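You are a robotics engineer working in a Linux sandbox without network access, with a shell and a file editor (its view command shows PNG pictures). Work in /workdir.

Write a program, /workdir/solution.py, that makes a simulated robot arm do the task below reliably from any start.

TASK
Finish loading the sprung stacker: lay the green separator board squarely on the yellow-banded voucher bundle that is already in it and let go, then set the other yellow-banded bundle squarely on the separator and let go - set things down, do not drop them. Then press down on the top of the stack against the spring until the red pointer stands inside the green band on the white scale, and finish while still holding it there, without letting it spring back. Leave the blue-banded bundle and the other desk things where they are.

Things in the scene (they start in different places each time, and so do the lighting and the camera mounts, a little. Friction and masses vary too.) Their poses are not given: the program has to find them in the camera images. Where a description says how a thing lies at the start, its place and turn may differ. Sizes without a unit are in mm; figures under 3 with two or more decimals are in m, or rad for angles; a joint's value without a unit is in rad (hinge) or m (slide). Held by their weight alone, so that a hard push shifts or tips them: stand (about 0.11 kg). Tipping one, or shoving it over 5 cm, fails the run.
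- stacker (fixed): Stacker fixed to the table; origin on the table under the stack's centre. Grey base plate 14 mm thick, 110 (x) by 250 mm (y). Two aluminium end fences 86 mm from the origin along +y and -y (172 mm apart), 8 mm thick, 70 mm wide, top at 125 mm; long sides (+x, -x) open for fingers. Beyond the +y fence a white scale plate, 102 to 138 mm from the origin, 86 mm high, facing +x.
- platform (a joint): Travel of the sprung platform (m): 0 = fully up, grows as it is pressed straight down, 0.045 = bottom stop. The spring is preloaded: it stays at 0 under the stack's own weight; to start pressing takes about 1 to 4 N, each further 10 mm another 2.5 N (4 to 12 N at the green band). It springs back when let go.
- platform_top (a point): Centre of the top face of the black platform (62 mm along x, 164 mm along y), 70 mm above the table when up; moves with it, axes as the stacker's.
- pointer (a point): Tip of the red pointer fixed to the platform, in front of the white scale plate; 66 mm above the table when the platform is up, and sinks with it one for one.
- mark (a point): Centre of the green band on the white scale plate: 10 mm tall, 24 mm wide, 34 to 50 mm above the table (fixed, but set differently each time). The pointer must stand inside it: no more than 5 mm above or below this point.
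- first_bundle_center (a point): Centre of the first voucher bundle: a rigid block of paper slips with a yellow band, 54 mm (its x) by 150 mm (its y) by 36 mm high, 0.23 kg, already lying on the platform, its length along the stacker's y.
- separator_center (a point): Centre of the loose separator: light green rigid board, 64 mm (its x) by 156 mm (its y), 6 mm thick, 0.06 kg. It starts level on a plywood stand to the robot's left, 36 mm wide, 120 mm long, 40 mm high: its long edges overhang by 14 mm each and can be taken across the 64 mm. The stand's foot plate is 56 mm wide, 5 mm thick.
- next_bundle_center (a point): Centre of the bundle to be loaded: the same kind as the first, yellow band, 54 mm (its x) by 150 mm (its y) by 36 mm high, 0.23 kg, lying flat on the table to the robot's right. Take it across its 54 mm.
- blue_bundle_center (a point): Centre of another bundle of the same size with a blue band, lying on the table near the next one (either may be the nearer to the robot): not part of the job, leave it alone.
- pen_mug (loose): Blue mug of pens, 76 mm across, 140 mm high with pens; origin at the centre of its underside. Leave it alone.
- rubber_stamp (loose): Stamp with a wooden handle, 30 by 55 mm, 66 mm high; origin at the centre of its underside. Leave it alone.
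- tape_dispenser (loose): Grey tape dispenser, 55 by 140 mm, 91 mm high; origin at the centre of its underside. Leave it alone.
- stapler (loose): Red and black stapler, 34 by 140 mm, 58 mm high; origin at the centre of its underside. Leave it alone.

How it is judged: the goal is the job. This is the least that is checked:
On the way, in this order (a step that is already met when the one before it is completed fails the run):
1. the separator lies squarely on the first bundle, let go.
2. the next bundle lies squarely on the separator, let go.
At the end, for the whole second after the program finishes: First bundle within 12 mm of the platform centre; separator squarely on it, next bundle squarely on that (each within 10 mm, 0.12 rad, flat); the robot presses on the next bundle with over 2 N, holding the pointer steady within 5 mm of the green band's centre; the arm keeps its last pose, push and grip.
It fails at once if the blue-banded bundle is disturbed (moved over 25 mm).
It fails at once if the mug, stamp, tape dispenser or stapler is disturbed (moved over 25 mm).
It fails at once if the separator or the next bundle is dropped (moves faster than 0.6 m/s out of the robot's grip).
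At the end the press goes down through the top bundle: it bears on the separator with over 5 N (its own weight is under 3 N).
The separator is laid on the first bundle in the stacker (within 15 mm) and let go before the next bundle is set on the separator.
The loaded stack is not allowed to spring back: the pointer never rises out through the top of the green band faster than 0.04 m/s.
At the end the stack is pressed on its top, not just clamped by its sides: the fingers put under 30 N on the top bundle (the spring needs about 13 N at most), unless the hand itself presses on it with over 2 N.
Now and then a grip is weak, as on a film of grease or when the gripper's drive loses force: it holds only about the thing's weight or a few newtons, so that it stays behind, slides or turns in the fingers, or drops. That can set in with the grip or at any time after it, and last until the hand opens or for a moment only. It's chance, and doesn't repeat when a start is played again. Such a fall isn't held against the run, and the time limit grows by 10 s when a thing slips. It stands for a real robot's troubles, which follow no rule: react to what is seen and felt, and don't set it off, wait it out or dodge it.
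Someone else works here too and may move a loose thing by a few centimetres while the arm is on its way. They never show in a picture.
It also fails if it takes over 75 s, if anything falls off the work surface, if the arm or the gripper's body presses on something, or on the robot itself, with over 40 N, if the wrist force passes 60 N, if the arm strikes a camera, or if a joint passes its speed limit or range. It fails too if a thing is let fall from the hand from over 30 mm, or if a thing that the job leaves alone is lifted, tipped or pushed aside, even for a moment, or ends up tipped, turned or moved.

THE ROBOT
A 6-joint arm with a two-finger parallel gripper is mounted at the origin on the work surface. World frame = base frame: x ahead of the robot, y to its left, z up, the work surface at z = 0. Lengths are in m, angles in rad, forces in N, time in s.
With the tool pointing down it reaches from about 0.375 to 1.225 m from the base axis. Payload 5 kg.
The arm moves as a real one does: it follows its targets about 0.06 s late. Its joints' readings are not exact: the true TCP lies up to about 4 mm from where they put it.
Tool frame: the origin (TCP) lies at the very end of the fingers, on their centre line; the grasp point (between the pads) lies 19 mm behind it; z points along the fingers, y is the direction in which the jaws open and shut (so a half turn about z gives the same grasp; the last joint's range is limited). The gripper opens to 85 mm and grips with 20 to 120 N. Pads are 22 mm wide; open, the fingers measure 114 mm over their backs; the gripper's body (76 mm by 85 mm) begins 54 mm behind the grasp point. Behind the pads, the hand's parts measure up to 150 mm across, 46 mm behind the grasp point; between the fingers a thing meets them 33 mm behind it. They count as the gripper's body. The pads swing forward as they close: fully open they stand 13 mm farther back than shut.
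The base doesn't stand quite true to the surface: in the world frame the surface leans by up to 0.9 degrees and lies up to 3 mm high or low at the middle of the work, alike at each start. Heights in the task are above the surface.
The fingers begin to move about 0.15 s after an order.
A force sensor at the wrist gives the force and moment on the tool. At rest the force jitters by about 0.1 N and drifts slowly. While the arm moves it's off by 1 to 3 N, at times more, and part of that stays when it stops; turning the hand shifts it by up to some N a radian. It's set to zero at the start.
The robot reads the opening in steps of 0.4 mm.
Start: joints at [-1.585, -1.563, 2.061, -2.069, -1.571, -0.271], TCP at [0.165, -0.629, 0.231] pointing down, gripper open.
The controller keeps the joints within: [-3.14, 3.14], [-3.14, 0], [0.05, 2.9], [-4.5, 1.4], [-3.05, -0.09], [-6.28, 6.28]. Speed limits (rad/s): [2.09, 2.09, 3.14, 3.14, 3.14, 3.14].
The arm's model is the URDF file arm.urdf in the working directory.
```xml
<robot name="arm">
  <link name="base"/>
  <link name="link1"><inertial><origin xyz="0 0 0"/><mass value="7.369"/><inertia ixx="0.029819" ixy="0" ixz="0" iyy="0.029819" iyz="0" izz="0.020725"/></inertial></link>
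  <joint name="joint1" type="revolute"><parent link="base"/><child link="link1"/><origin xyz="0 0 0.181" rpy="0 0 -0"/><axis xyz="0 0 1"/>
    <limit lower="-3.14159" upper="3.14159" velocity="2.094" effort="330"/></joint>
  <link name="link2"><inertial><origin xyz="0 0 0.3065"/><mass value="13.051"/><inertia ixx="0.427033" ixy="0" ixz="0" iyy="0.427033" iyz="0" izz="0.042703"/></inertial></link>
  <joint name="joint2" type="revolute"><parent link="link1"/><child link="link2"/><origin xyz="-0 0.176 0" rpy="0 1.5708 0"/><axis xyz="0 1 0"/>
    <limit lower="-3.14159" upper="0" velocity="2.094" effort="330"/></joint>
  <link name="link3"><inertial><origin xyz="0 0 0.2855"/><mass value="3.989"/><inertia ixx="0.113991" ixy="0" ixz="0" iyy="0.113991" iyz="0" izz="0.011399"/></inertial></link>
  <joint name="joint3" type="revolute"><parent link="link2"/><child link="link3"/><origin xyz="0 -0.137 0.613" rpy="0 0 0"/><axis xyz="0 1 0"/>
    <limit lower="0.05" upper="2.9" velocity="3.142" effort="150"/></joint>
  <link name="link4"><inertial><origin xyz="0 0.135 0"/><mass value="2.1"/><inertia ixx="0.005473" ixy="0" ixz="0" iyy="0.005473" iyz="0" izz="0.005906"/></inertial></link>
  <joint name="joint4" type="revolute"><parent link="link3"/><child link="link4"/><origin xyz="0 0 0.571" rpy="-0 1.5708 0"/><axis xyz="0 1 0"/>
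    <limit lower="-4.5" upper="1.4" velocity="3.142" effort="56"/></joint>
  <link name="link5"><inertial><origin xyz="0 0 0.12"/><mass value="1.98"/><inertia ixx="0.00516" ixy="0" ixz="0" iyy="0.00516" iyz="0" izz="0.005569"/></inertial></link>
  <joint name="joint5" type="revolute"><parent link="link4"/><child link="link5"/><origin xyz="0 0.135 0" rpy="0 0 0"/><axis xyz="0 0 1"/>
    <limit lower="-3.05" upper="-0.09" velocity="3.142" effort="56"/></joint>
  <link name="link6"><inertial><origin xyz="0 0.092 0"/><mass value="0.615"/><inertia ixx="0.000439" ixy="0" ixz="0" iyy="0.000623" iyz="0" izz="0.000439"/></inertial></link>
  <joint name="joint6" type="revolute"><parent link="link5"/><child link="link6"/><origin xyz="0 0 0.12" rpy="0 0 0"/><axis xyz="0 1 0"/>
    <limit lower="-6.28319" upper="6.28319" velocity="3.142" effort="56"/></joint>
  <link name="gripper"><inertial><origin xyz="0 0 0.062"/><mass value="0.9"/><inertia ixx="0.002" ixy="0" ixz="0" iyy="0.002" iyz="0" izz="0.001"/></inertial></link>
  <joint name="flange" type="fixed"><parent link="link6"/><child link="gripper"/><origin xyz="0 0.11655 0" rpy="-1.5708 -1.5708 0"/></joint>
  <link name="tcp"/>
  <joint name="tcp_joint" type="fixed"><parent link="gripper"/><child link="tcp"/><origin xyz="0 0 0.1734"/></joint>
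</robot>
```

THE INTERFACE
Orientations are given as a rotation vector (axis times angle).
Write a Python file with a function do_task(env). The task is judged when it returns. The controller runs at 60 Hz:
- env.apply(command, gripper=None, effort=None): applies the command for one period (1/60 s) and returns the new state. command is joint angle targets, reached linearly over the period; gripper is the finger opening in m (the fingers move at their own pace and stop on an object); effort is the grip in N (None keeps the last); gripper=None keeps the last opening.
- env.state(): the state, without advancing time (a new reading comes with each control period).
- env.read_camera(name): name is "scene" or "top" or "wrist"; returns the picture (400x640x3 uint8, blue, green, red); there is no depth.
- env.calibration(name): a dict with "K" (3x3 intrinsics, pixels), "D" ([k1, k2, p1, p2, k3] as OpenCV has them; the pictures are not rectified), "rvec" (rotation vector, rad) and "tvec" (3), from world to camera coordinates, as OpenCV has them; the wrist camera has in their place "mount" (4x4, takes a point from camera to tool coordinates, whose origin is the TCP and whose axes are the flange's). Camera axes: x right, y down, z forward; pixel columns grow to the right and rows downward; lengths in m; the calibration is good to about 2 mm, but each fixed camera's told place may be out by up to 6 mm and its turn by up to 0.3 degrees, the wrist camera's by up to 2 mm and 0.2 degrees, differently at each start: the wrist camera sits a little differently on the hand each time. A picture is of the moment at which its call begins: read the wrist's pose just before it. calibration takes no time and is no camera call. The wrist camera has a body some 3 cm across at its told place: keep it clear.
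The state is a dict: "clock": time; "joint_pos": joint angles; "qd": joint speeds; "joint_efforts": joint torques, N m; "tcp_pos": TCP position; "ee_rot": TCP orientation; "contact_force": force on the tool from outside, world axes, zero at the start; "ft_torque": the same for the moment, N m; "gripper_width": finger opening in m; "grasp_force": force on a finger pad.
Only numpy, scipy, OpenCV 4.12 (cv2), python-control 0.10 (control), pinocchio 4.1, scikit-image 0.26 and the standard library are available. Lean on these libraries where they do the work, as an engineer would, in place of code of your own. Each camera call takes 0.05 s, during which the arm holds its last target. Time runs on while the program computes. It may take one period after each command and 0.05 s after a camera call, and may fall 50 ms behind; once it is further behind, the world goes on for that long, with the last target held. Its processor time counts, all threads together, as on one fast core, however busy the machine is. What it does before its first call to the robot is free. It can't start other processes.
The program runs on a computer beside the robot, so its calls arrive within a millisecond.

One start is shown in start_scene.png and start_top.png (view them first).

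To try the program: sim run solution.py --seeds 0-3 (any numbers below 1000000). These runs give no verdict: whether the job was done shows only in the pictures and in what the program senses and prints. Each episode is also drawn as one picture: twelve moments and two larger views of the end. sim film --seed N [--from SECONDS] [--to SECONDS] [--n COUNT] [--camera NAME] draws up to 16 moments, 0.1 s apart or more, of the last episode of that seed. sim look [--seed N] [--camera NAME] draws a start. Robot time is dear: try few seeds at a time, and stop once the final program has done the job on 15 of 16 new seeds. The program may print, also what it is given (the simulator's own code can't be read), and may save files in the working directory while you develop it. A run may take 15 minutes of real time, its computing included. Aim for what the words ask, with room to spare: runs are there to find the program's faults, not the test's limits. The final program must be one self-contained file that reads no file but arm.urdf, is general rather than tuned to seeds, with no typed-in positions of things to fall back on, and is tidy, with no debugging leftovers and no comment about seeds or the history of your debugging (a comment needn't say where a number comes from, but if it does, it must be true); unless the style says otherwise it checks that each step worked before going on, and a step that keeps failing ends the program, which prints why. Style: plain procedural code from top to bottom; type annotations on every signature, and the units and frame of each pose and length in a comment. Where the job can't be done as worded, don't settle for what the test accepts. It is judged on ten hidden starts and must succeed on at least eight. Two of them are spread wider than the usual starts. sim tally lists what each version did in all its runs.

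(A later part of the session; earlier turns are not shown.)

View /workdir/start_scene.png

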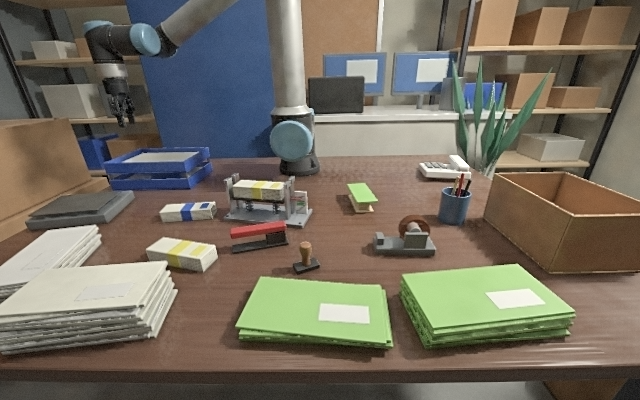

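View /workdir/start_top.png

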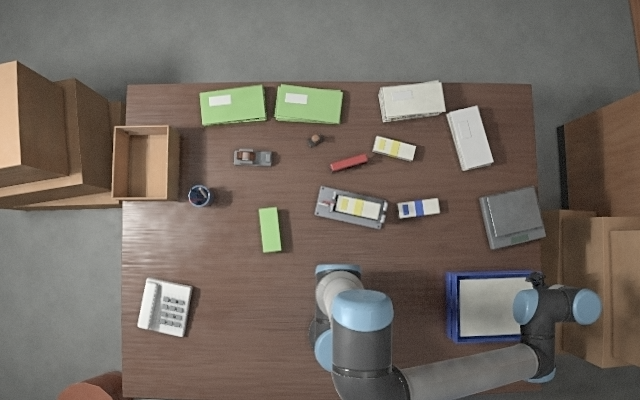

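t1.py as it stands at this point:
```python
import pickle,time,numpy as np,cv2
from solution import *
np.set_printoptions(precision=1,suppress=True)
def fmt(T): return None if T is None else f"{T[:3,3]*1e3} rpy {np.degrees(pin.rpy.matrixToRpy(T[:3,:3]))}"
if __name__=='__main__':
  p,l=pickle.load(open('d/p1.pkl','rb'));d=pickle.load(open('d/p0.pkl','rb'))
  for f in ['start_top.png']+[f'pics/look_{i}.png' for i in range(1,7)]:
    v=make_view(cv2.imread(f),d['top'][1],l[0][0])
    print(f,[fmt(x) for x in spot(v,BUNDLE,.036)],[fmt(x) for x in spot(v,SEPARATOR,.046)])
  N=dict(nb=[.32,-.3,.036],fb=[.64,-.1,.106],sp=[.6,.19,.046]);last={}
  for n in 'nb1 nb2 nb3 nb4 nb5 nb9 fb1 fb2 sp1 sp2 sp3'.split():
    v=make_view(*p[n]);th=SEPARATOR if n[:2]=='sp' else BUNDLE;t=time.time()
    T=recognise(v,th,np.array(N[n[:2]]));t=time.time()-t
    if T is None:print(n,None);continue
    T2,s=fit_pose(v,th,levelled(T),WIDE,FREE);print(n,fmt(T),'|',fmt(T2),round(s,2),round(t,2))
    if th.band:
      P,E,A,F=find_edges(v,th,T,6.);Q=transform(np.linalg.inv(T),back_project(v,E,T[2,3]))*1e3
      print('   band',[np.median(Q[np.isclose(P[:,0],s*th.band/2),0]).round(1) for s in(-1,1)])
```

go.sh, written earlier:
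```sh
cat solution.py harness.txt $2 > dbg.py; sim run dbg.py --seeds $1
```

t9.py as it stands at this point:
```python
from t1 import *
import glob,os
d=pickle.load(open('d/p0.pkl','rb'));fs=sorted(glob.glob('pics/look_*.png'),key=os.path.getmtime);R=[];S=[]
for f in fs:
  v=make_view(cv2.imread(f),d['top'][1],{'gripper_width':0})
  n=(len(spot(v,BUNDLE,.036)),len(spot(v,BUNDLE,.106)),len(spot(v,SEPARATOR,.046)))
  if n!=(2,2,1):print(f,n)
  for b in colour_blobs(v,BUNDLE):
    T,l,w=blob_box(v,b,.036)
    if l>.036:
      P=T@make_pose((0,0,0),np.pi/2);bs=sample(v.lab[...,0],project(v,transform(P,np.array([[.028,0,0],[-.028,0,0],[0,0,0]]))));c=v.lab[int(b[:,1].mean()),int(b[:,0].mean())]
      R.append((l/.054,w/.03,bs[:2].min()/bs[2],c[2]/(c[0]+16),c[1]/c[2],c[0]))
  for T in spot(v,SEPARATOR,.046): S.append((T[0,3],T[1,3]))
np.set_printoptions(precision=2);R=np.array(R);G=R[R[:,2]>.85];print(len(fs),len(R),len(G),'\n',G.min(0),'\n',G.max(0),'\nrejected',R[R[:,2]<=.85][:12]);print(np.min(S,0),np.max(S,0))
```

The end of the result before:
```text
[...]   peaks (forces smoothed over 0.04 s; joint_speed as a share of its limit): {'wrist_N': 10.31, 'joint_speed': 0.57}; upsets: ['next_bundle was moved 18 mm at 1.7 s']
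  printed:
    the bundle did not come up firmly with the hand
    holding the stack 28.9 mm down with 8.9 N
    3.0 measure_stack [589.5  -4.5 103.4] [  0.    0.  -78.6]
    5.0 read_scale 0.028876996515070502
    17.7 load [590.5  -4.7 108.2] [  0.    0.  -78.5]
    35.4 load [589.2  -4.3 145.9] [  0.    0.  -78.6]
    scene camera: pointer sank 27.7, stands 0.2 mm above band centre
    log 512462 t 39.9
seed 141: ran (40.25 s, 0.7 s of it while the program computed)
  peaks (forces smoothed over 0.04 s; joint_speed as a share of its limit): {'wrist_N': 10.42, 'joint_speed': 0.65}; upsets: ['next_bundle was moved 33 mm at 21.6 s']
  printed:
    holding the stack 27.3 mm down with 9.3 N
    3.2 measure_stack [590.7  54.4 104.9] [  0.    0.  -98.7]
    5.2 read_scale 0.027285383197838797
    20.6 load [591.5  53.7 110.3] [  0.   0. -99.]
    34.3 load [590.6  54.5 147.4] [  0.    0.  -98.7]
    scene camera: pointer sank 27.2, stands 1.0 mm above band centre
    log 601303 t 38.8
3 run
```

```bash
cd /workdir; python3 - <<'E'
from t1 import *
rows=[]
for k in '915137 512462 601303'.split():
  pics,log,calls=pickle.load(open(f'd/{k}.pkl','rb'));a,b=pics[0][0],pics[-1][0];c=lambda i:cv2.resize(i[120:250,150:290],(430,400),interpolation=cv2.INTER_CUBIC)
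  i=[x for x in calls if x[0]=='pose_in_hand' and len(x)>3][0][3]
  rows.append(np.hstack([c(a),c(b),c(cv2.convertScaleAbs(cv2.absdiff(a,b),alpha=3)),pics[i][0]]))
  F=np.array([s['contact_force'] for s in log if 7<s['clock']<pics[i][2]['clock']-.8]);print(k,np.abs(np.diff(F,axis=0)).max(0))
cv2.imwrite('m.png',np.vstack(rows))
E
```

View /workdir/m.png

```text
915137 [1.3 1.6 1.6]
512462 [2.2 2.1 2.2]
601303 [2.  1.5 1.6]
```

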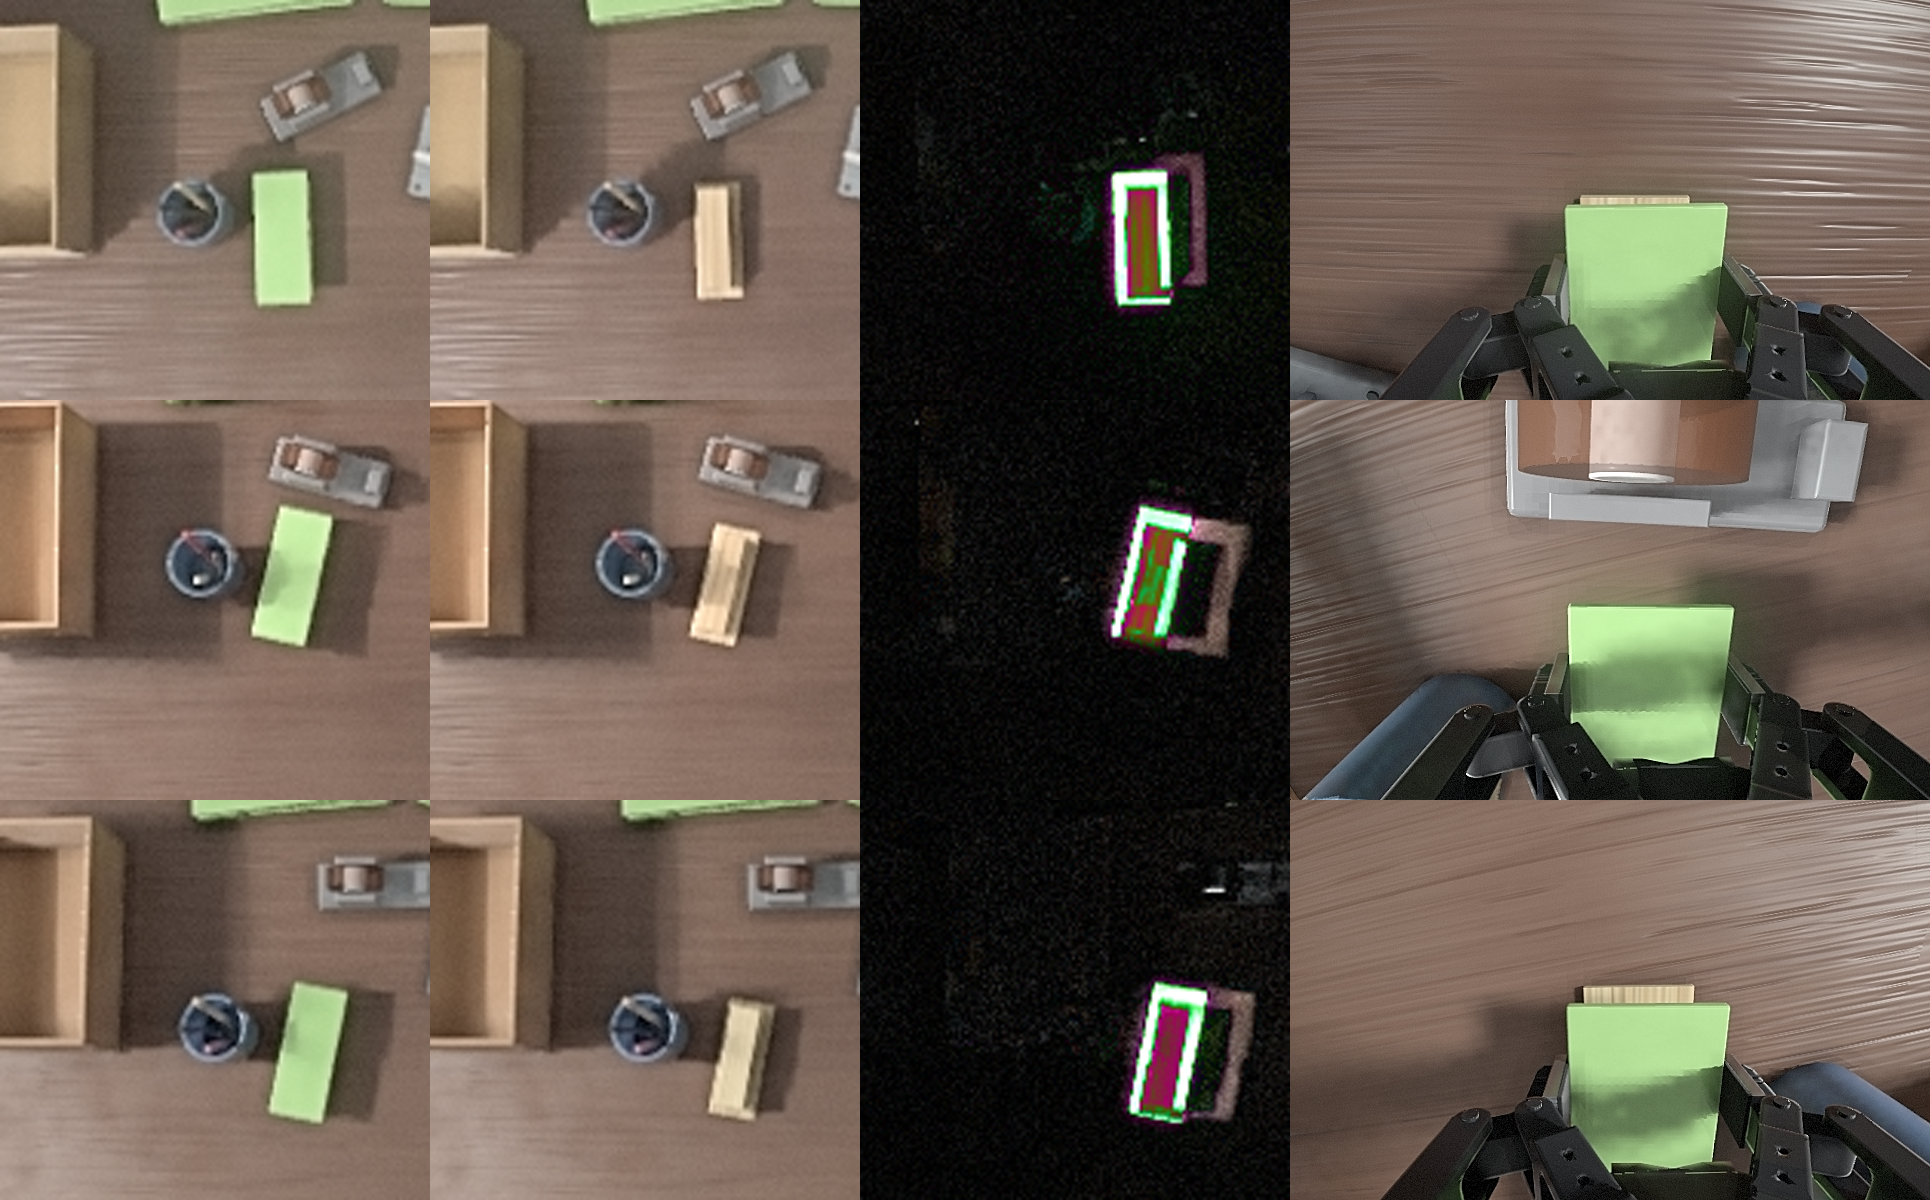

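```bash
cd /workdir; python3 - <<'E'
from t1 import *
import glob,os
d=pickle.load(open('d/p0.pkl','rb'));fs=sorted(glob.glob('pics/look_*.png'),key=os.path.getmtime);out=[]
for s,f in enumerate(fs,100):
  im=cv2.imread(f);v=make_view(im,d['top'][1],{'gripper_width':0})
  T=facing(min(spot(v,BUNDLE,.036),key=lambda p:p[1,3]),-1.57)
  Y,X=np.meshgrid(np.arange(160,-160,-1.5),np.arange(160,-160,-1.5));u=project(v,transform(T,np.dstack([X,Y,X*0])/1e3)).astype('float32')
  o=cv2.remap(im,u[...,0],u[...,1],cv2.INTER_CUBIC);cv2.rectangle(o,(107-44,107-9),(107+44,107+9),(0,0,255));cv2.rectangle(o,(107-32,107-7),(107+32,107+7),(0,255,0));cv2.putText(o,str(s),(2,14),0,.5,(0,255,255));out.append(o)
cv2.imwrite('m.png',np.vstack([np.hstack(out[i:i+8]) for i in range(0,48,8)]))
E
```

View /workdir/m.png

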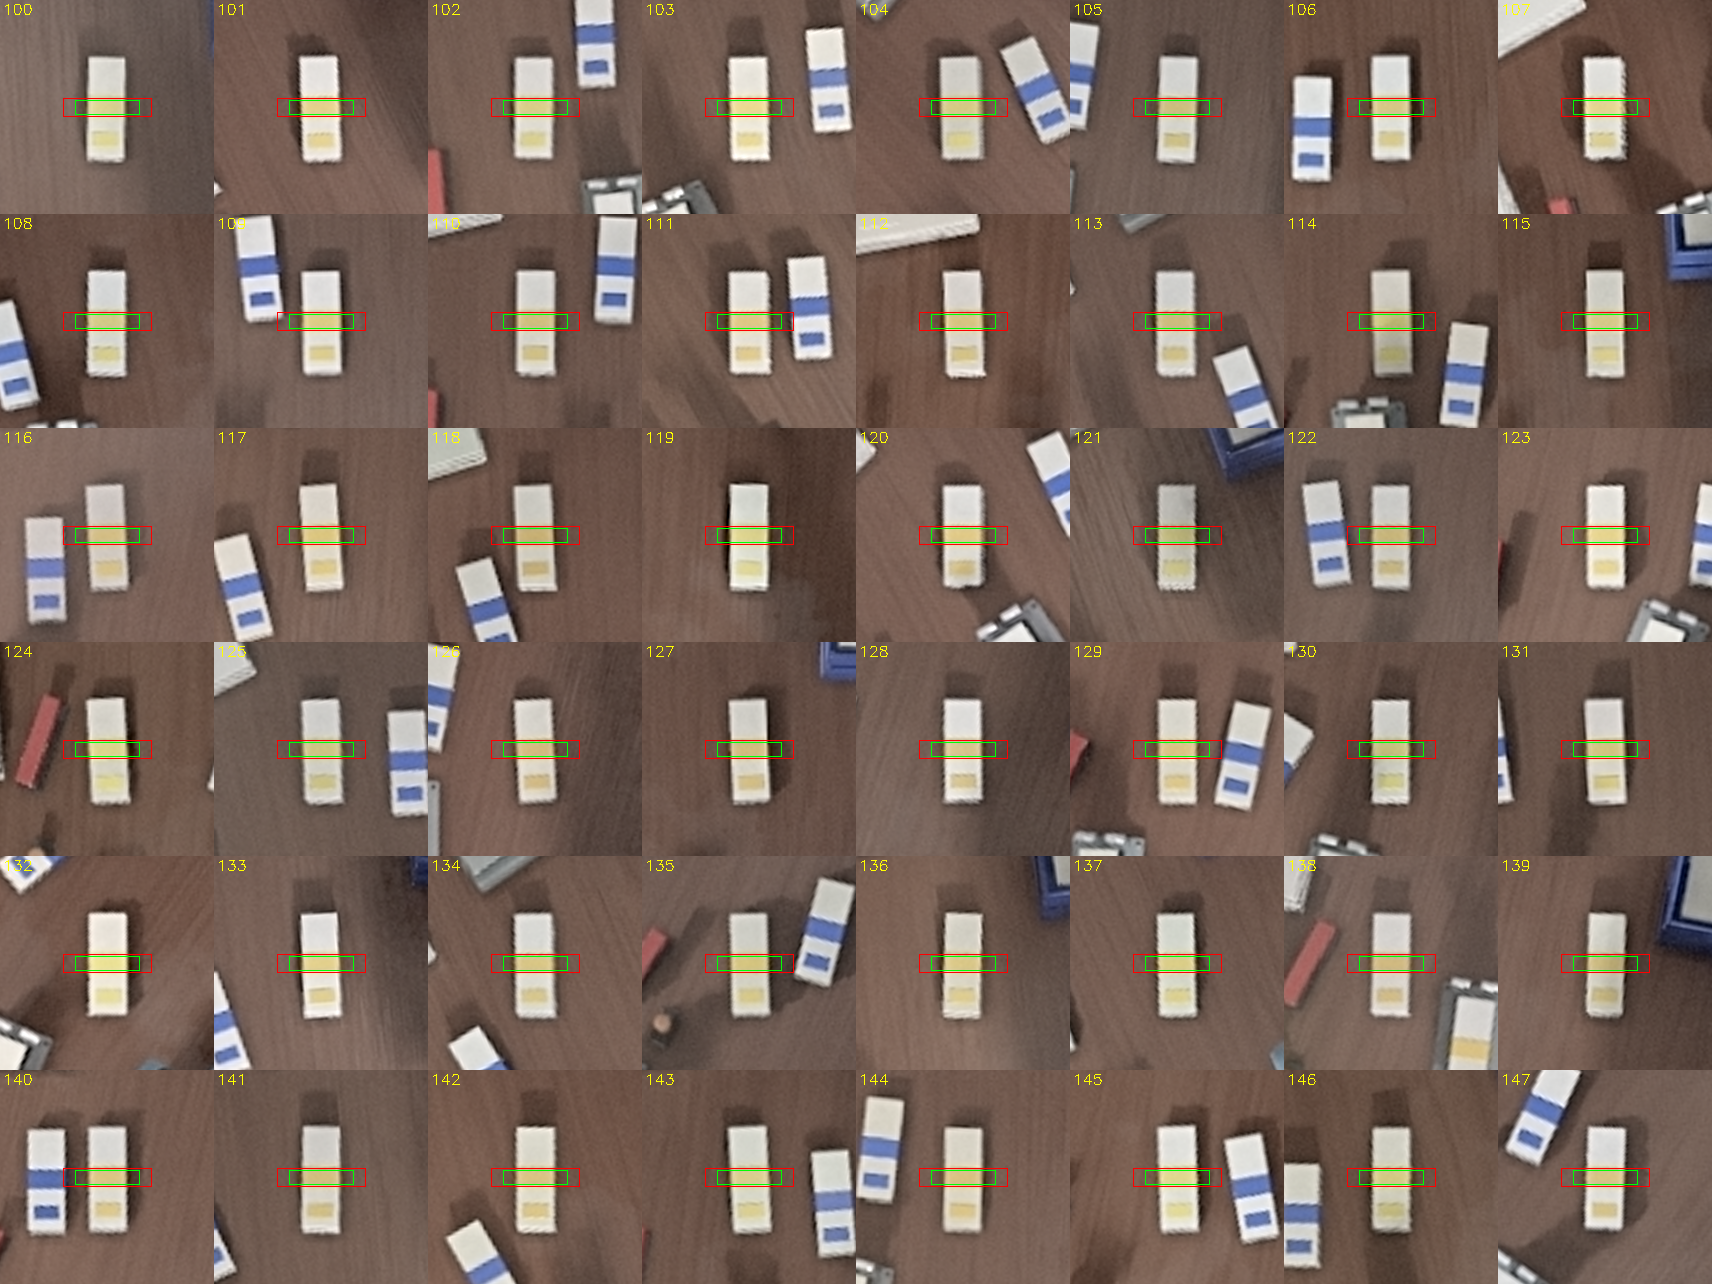

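```bash
cd /workdir; sim run solution.py --seeds 5000-5015 > final.txt; grep -v drawn final.txt | sed 's/peaks (.*limit): //'; python3 - <<'E'
import cv2,numpy as np,re
fs=re.findall(r'picture: (\S+)',open('/workdir/final.txt').read());I=[cv2.imread(f)[675:1125] for f in fs]
T=[np.hstack([i[60:400,220:460],cv2.resize(i[60:300,720:1080],(510,340))]) for i in I]
cv2.imwrite('/workdir/m.png',np.vstack([np.hstack(T[i:i+2]) for i in range(0,8,2)]));cv2.imwrite('/workdir/n.png',np.vstack([np.hstack(T[i:i+2]) for i in range(8,16,2)]))
E
```

View /workdir/m.png

View /workdir/n.png

```text
seed 5000: ran (48.24 s, 0.81 s of it while the program computed)
  {'wrist_N': 9.25, 'joint_speed': 0.63}; upsets: ['next_bundle was moved 32 mm at 1.7 s']
  printed:
    the separator did not come up firmly with the hand
    the bundle did not come up firmly with the hand
    holding the stack 21.5 mm down with 8.5 N
seed 5001: ran (35.29 s, 0.61 s of it while the program computed)
  {'wrist_N': 15.15, 'joint_speed': 0.62}
  printed:
    holding the stack 21.0 mm down with 7.2 N
seed 5002: ran (35.74 s, 0.69 s of it while the program computed)
  {'wrist_N': 12.07, 'joint_speed': 0.57}; upsets: ['next_bundle was moved 31 mm at 1.6 s']
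  printed:
    holding the stack 27.9 mm down with 9.3 N
seed 5003: ran (35.7 s, 0.67 s of it while the program computed)
  {'wrist_N': 9.79, 'joint_speed': 0.57}; upsets: ['next_bundle was moved 25 mm at 18.1 s']
  printed:
    holding the stack 21.7 mm down with 7.9 N
seed 5004: ran (35.48 s, 0.55 s of it while the program computed)
  {'wrist_N': 11.11, 'joint_speed': 0.59}
  printed:
    holding the stack 27.0 mm down with 9.3 N
seed 5005: ran (35.1 s, 0.55 s of it while the program computed)
  {'wrist_N': 10.58, 'joint_speed': 0.6}
  printed:
    holding the stack 25.4 mm down with 9.4 N
seed 5006: ran (35.27 s, 0.58 s of it while the program computed)
  {'wrist_N': 10.69, 'joint_speed': 0.58}
  printed:
    holding the stack 25.8 mm down with 9.4 N
seed 5007: ran (33.96 s, 0.57 s of it while the program computed)
  {'wrist_N': 9.55, 'joint_speed': 0.63}
  printed:
    holding the stack 19.4 mm down with 6.8 N
seed 5008: ran (34.59 s, 0.53 s of it while the program computed)
  {'wrist_N': 13.1, 'joint_speed': 0.55}
  printed:
    holding the stack 19.0 mm down with 7.9 N
seed 5009: ran (41.15 s, 0.72 s of it while the program computed)
  {'wrist_N': 11.73, 'joint_speed': 0.65}; upsets: ['next_bundle was moved 29 mm at 1.4 s']
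  printed:
    holding the stack 33.0 mm down with 10.3 N
seed 5010: ran (41.99 s, 0.71 s of it while the program computed)
  {'wrist_N': 8.71, 'joint_speed': 0.59}; upsets: ['next_bundle was moved 34 mm at 1.7 s']
  printed:
    the separator did not come up firmly with the hand
    holding the stack 21.7 mm down with 8.0 N
seed 5011: ran (35.61 s, 0.57 s of it while the program computed)
  {'wrist_N': 13.28, 'joint_speed': 0.64}
  printed:
    holding the stack 30.6 mm down with 10.4 N
seed 5012: ran (46.68 s, 0.8 s of it while the program computed)
  {'wrist_N': 11.45, 'joint_speed': 0.64}
  printed:
    the separator did not come up firmly with the hand
    the separator did not come up firmly with the hand
    holding the stack 23.8 mm down with 9.2 N
seed 5013: ran (35.55 s, 0.63 s of it while the program computed)
  {'wrist_N': 9.75, 'joint_speed': 0.62}; upsets: ['next_bundle was moved 25 mm at 18.2 s']
  printed:
    holding the stack 23.1 mm down with 9.0 N
seed 5014: ran (34.3 s, 0.52 s of it while the program computed)
  {'wrist_N': 9.93, 'joint_speed': 0.63}
  printed:
    holding the stack 24.6 mm down with 9.0 N
seed 5015: ran (42.84 s, 0.71 s of it while the program computed)
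  {'wrist_N': 10.6, 'joint_speed': 0.58}; upsets: ['next_bundle was moved 31 mm at 1.8 s']
  printed:
    the bundle did not come up firmly with the hand
    holding the stack 17.5 mm down with 6.2 N
16 run
```

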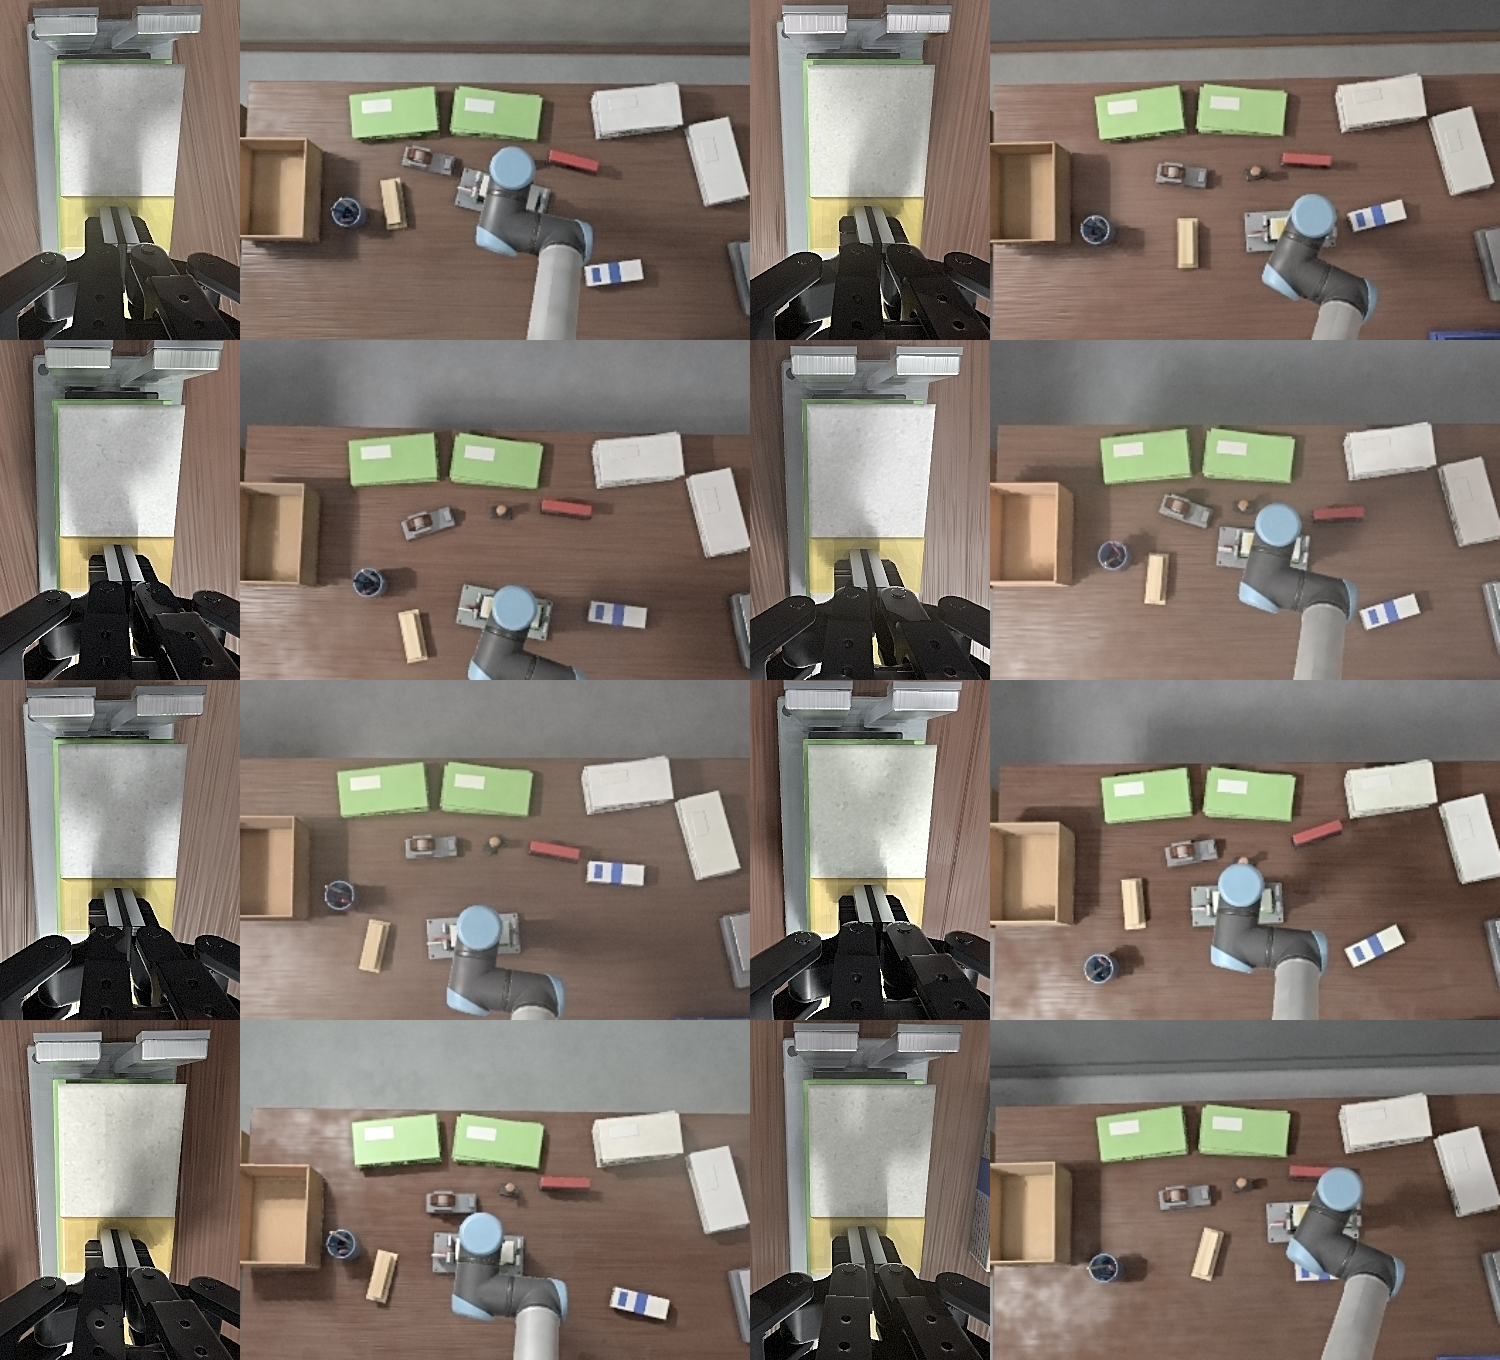

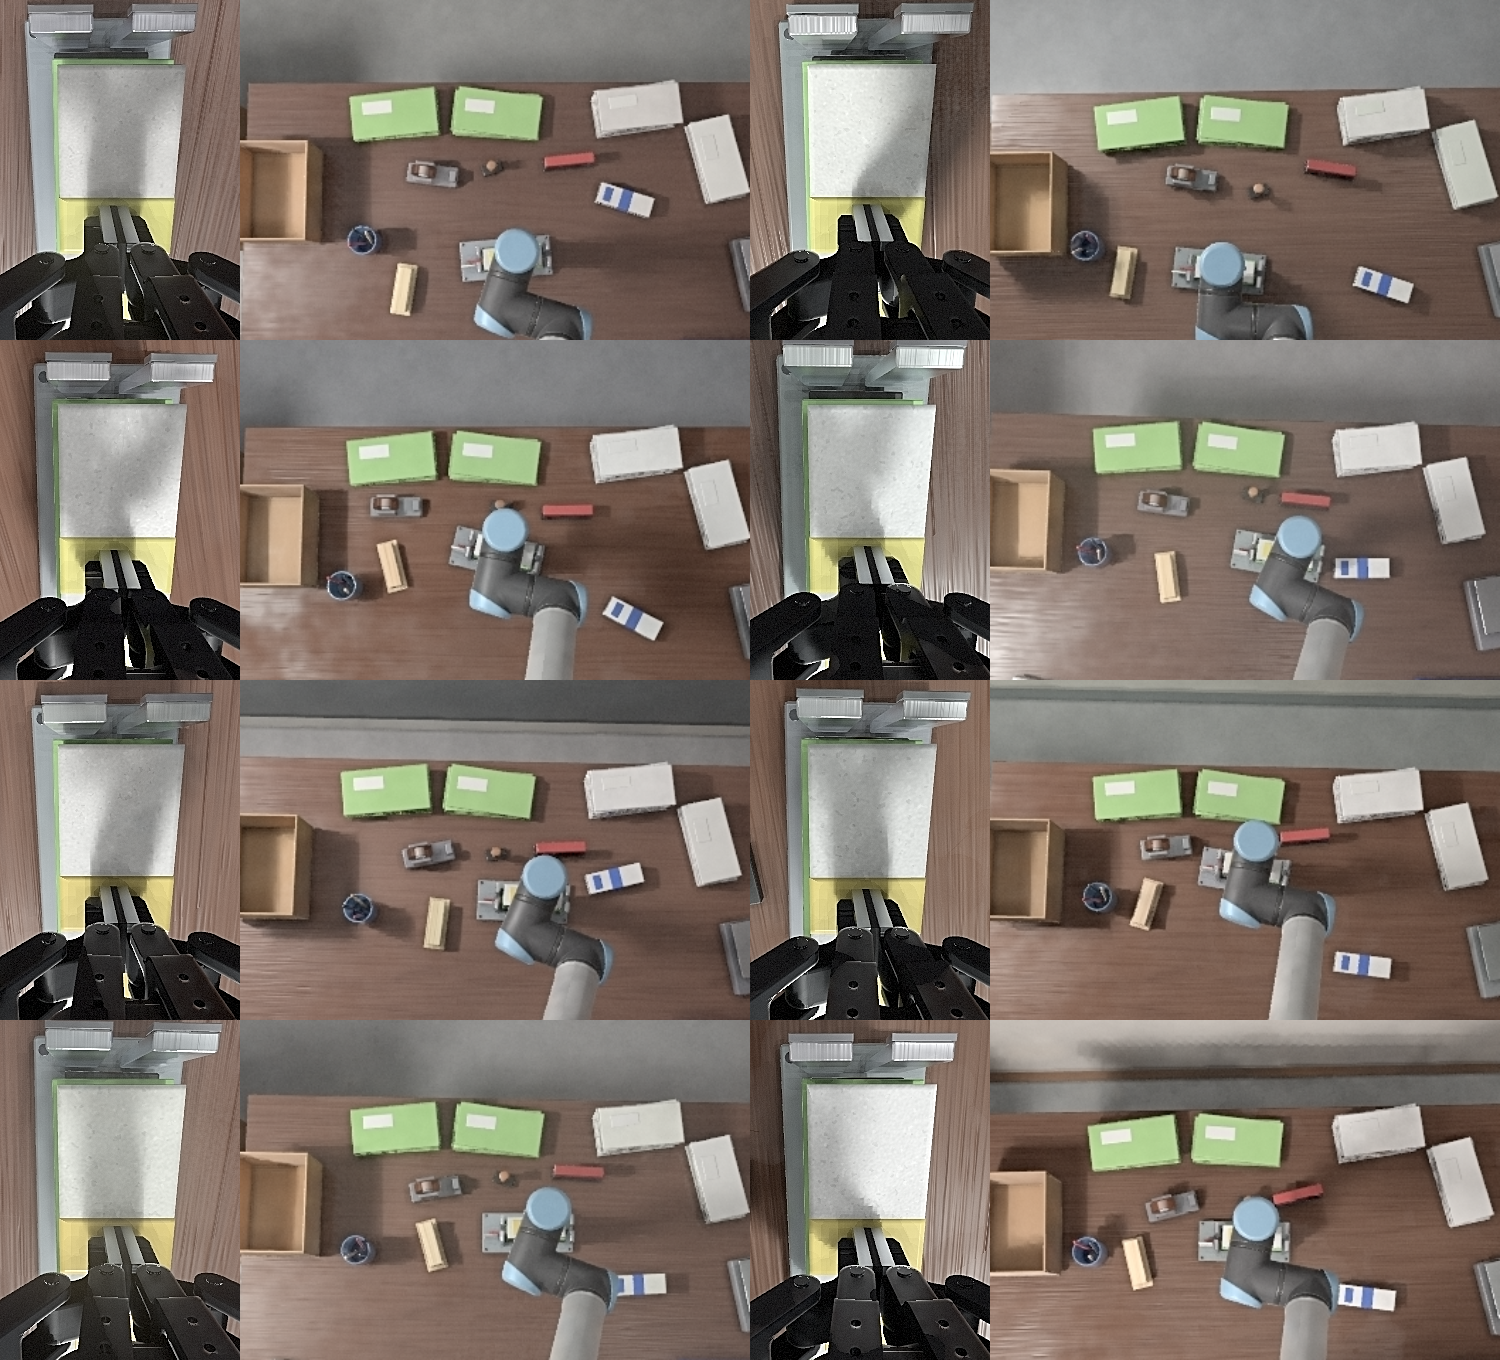

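```bash
cd /workdir; python3 - <<'E'
import re,subprocess,cv2,numpy as np
out=[]
for s,t in re.findall(r'seed (\d+): ran \(([\d.]+) s',open('final.txt').read()):
    r=subprocess.run(f'sim film --seed {s} --from {float(t)-.3:.2f} --to {float(t)-.1:.2f} --n 1 --camera scene',shell=True,capture_output=True,text=True).stdout
    im=cv2.imread(re.search(r'picture: (\S+)',r).group(1));out.append(im)
print(out[0].shape);np.save('d/ends.npy',np.array(out));cv2.imwrite('m.png',out[0])
E
sim tally | tail -8
```

View /workdir/m.png

```text
(450, 1200, 3)
version 6, dbg.py: 2 runs, on seeds 20-21; peak wrist force 64 N, highest fall 52 mm, largest shift of a thing to be left alone 0 mm
version 7, dbg.py: 4 runs, on seeds 20-23; peak wrist force 79 N, highest fall 129 mm, largest shift of a thing to be left alone 28 mm
version 8, dbg.py: 2 runs, on seeds 21-22; peak wrist force 27 N, highest fall 97 mm, largest shift of a thing to be left alone 0 mm
version 9, dbg.py: 1 runs, on seeds 22; peak wrist force 8 N, highest fall 101 mm, largest shift of a thing to be left alone 0 mm
version 10, dbg.py: 1 runs, on seeds 21; peak wrist force 14 N, highest fall 129 mm, largest shift of a thing to be left alone 4 mm
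version 11, dbg.py: 2 runs, on seeds 24-25; peak wrist force 14 N, highest fall 130 mm, largest shift of a thing to be left alone 2 mm
version 12, dbg.py: 3 runs, on seeds 100,103,141; peak wrist force 11 N, highest fall 1 mm, largest shift of a thing to be left alone 0 mm
version 13, solution.py as it stands: 16 runs, on seeds 5000-5015; peak wrist force 15 N, highest fall 0 mm, largest shift of a thing to be left alone 0 mm
```

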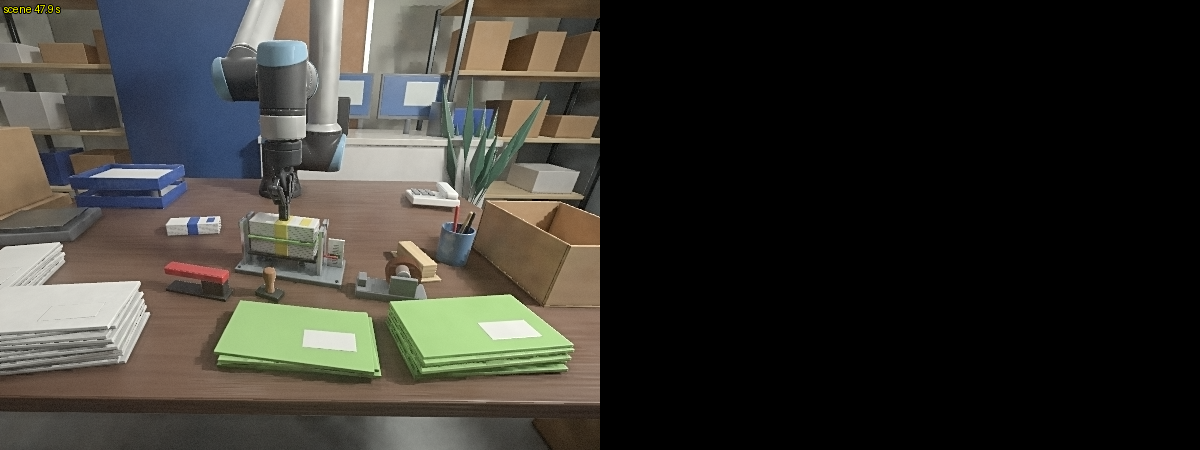

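```bash
cd /workdir; python3 - <<'E'
import cv2,numpy as np
T=[]
for im in np.load('d/ends.npy'):
    im=im[:,:600];L=cv2.cvtColor(im,cv2.COLOR_BGR2LAB).astype(float);y=((L[...,2]>158)&(L[...,1]<132)&(L[...,1]>116)).astype('float32');y[:190]=0;y[290:]=0;y[:,:220]=0;y[:,380:]=0
    r,c=np.unravel_index(cv2.blur(y,(11,25)).argmax(),y.shape);T.append(cv2.resize(im[r-25:r+40,c+5:c+80],None,fx=6,fy=6,interpolation=cv2.INTER_CUBIC))
cv2.imwrite('m.png',np.vstack([np.hstack(T[i:i+4]) for i in range(0,16,4)]))
E
mkdir -p dev; mv p0.py p1.py t?.py show.py ed.py dbg.py go.sh harness.txt hook.txt h1.txt final.txt d n.png o.png dev/; grep -n -i "seed\|DBG\|debug" solution.py; wc -l solution.py; ls
```

View /workdir/m.png

```text
851 solution.py
arm.urdf
dev
m.png
m1.png
pics
solution.py
start_scene.png
start_top.png
Traceback (most recent call last):
  File "<stdin>", line 5, in <module>
cv2.error: OpenCV(4.12.0) /io/opencv/modules/imgproc/src/resize.cpp:4208: error: (-215:Assertion failed) !ssize.empty() in function 'resize'
```

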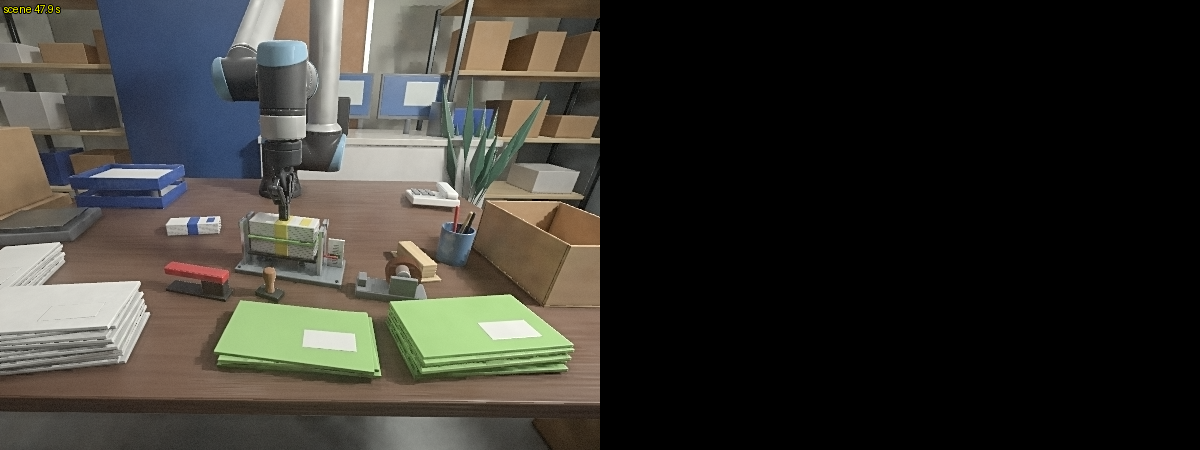

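```bash
cd /workdir; python3 - <<'E'
import cv2,numpy as np
T=[]
for im in np.load('dev/d/ends.npy'):
    im=im[:,:600];L=cv2.cvtColor(im,cv2.COLOR_BGR2LAB).astype(float);y=(np.clip(L[...,2]-143,0,30)*(L[...,1]<133)*(L[...,1]>118)).astype('float32');y[:180]=0;y[280:]=0;y[:,:220]=0;y[:,365:]=0
    r,c=np.unravel_index(cv2.blur(y,(11,25)).argmax(),y.shape);T.append(cv2.resize(im[r-22:r+43,c+5:c+80],None,fx=6,fy=6,interpolation=cv2.INTER_CUBIC))
cv2.imwrite('dev/m.png',np.vstack([np.hstack(T[i:i+4]) for i in range(0,16,4)]))
E
rm m.png m1.png
```

View /workdir/dev/m.png

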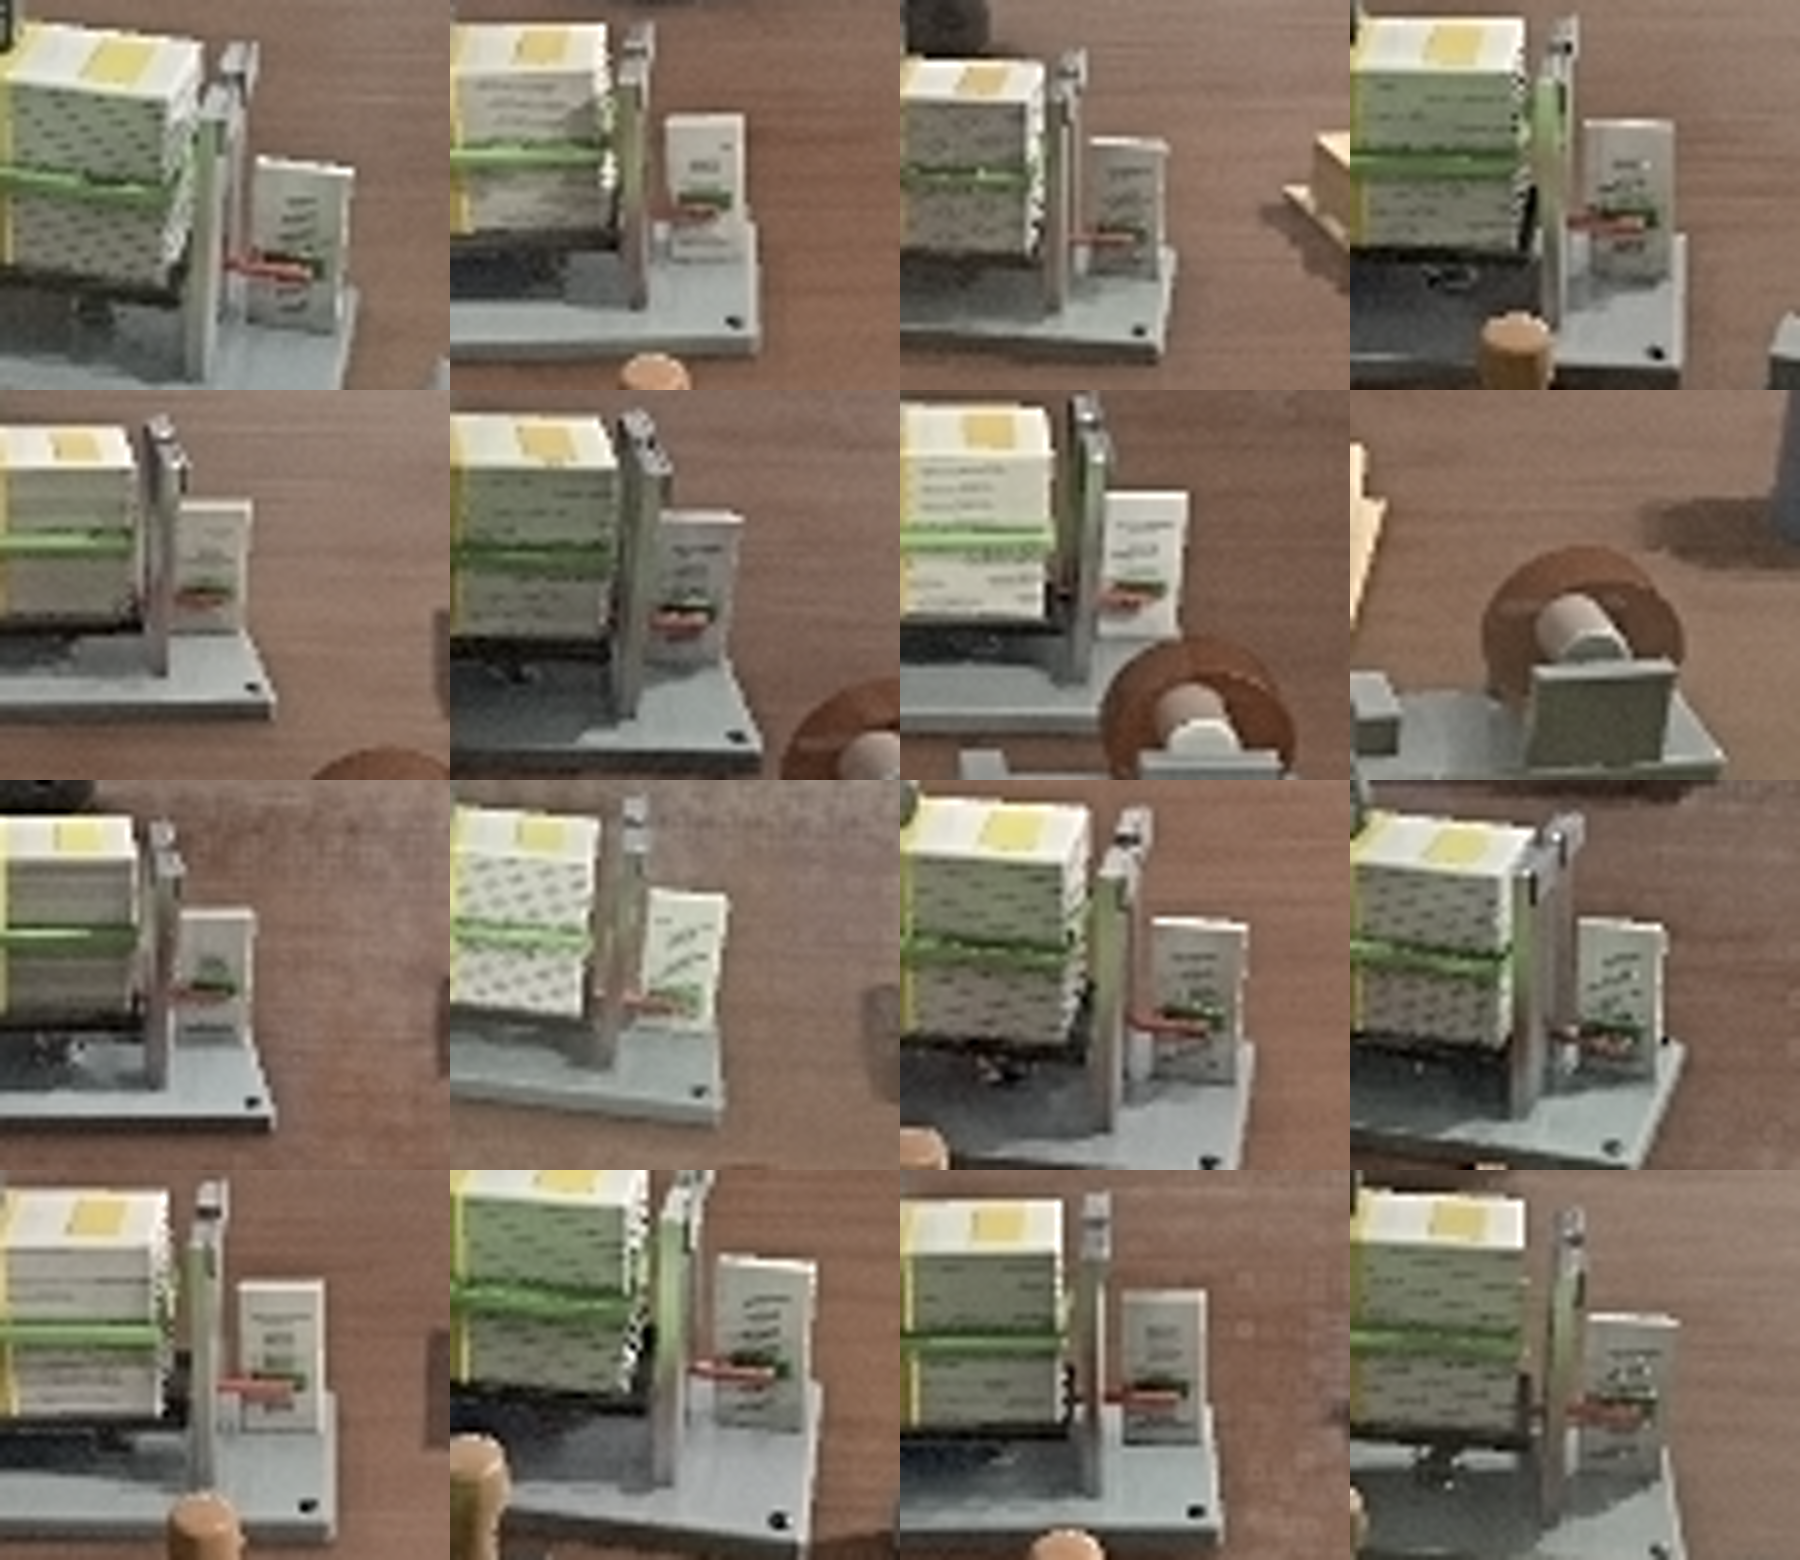

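```bash
cd /workdir; python3 -c "
import cv2,numpy as np
cv2.imwrite('dev/m.png',cv2.resize(np.load('dev/d/ends.npy')[7][185:285,200:340],None,fx=6,fy=6,interpolation=cv2.INTER_CUBIC))"; sim tally
```

View /workdir/dev/m.png

```text
versions 1-1: 1 runs
version 2, p1.py: 1 runs, on seeds 0; peak wrist force 34 N, highest fall 0 mm, largest shift of a thing to be left alone 0 mm
version 3, dbg.py: 2 runs, on seeds 0-1; peak wrist force 12 N, highest fall 4 mm, largest shift of a thing to be left alone 0 mm
version 4, dbg.py: 8 runs, on seeds 0,2-8; peak wrist force 15 N, highest fall 2 mm, largest shift of a thing to be left alone 0 mm
version 5, dbg.py: 8 runs, on seeds 0,6-12; peak wrist force 14 N, highest fall 7 mm, largest shift of a thing to be left alone 0 mm
version 6, dbg.py: 2 runs, on seeds 20-21; peak wrist force 64 N, highest fall 52 mm, largest shift of a thing to be left alone 0 mm
version 7, dbg.py: 4 runs, on seeds 20-23; peak wrist force 79 N, highest fall 129 mm, largest shift of a thing to be left alone 28 mm
version 8, dbg.py: 2 runs, on seeds 21-22; peak wrist force 27 N, highest fall 97 mm, largest shift of a thing to be left alone 0 mm
version 9, dbg.py: 1 runs, on seeds 22; peak wrist force 8 N, highest fall 101 mm, largest shift of a thing to be left alone 0 mm
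version 10, dbg.py: 1 runs, on seeds 21; peak wrist force 14 N, highest fall 129 mm, largest shift of a thing to be left alone 4 mm
version 11, dbg.py: 2 runs, on seeds 24-25; peak wrist force 14 N, highest fall 130 mm, largest shift of a thing to be left alone 2 mm
version 12, dbg.py: 3 runs, on seeds 100,103,141; peak wrist force 11 N, highest fall 1 mm, largest shift of a thing to be left alone 0 mm
version 13, solution.py as it stands: 16 runs, on seeds 5000-5015; peak wrist force 15 N, highest fall 0 mm, largest shift of a thing to be left alone 0 mm
```

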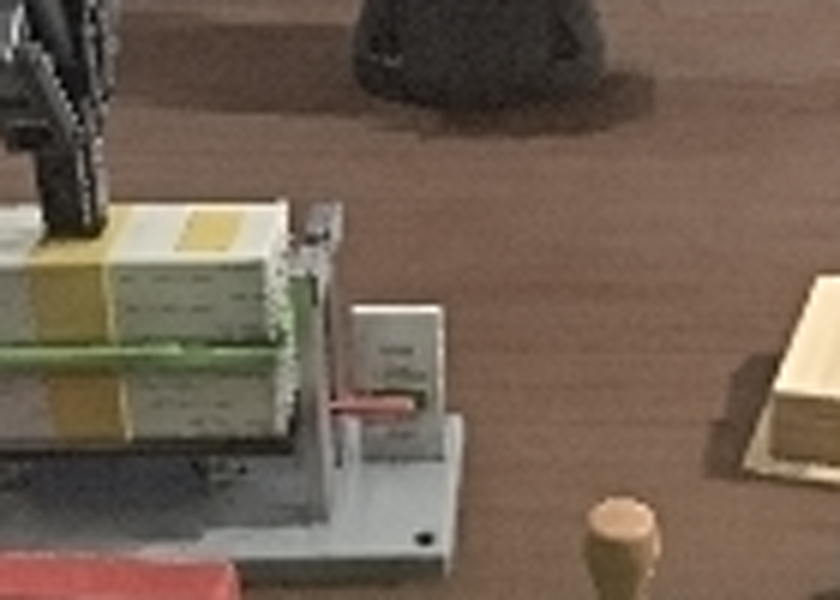

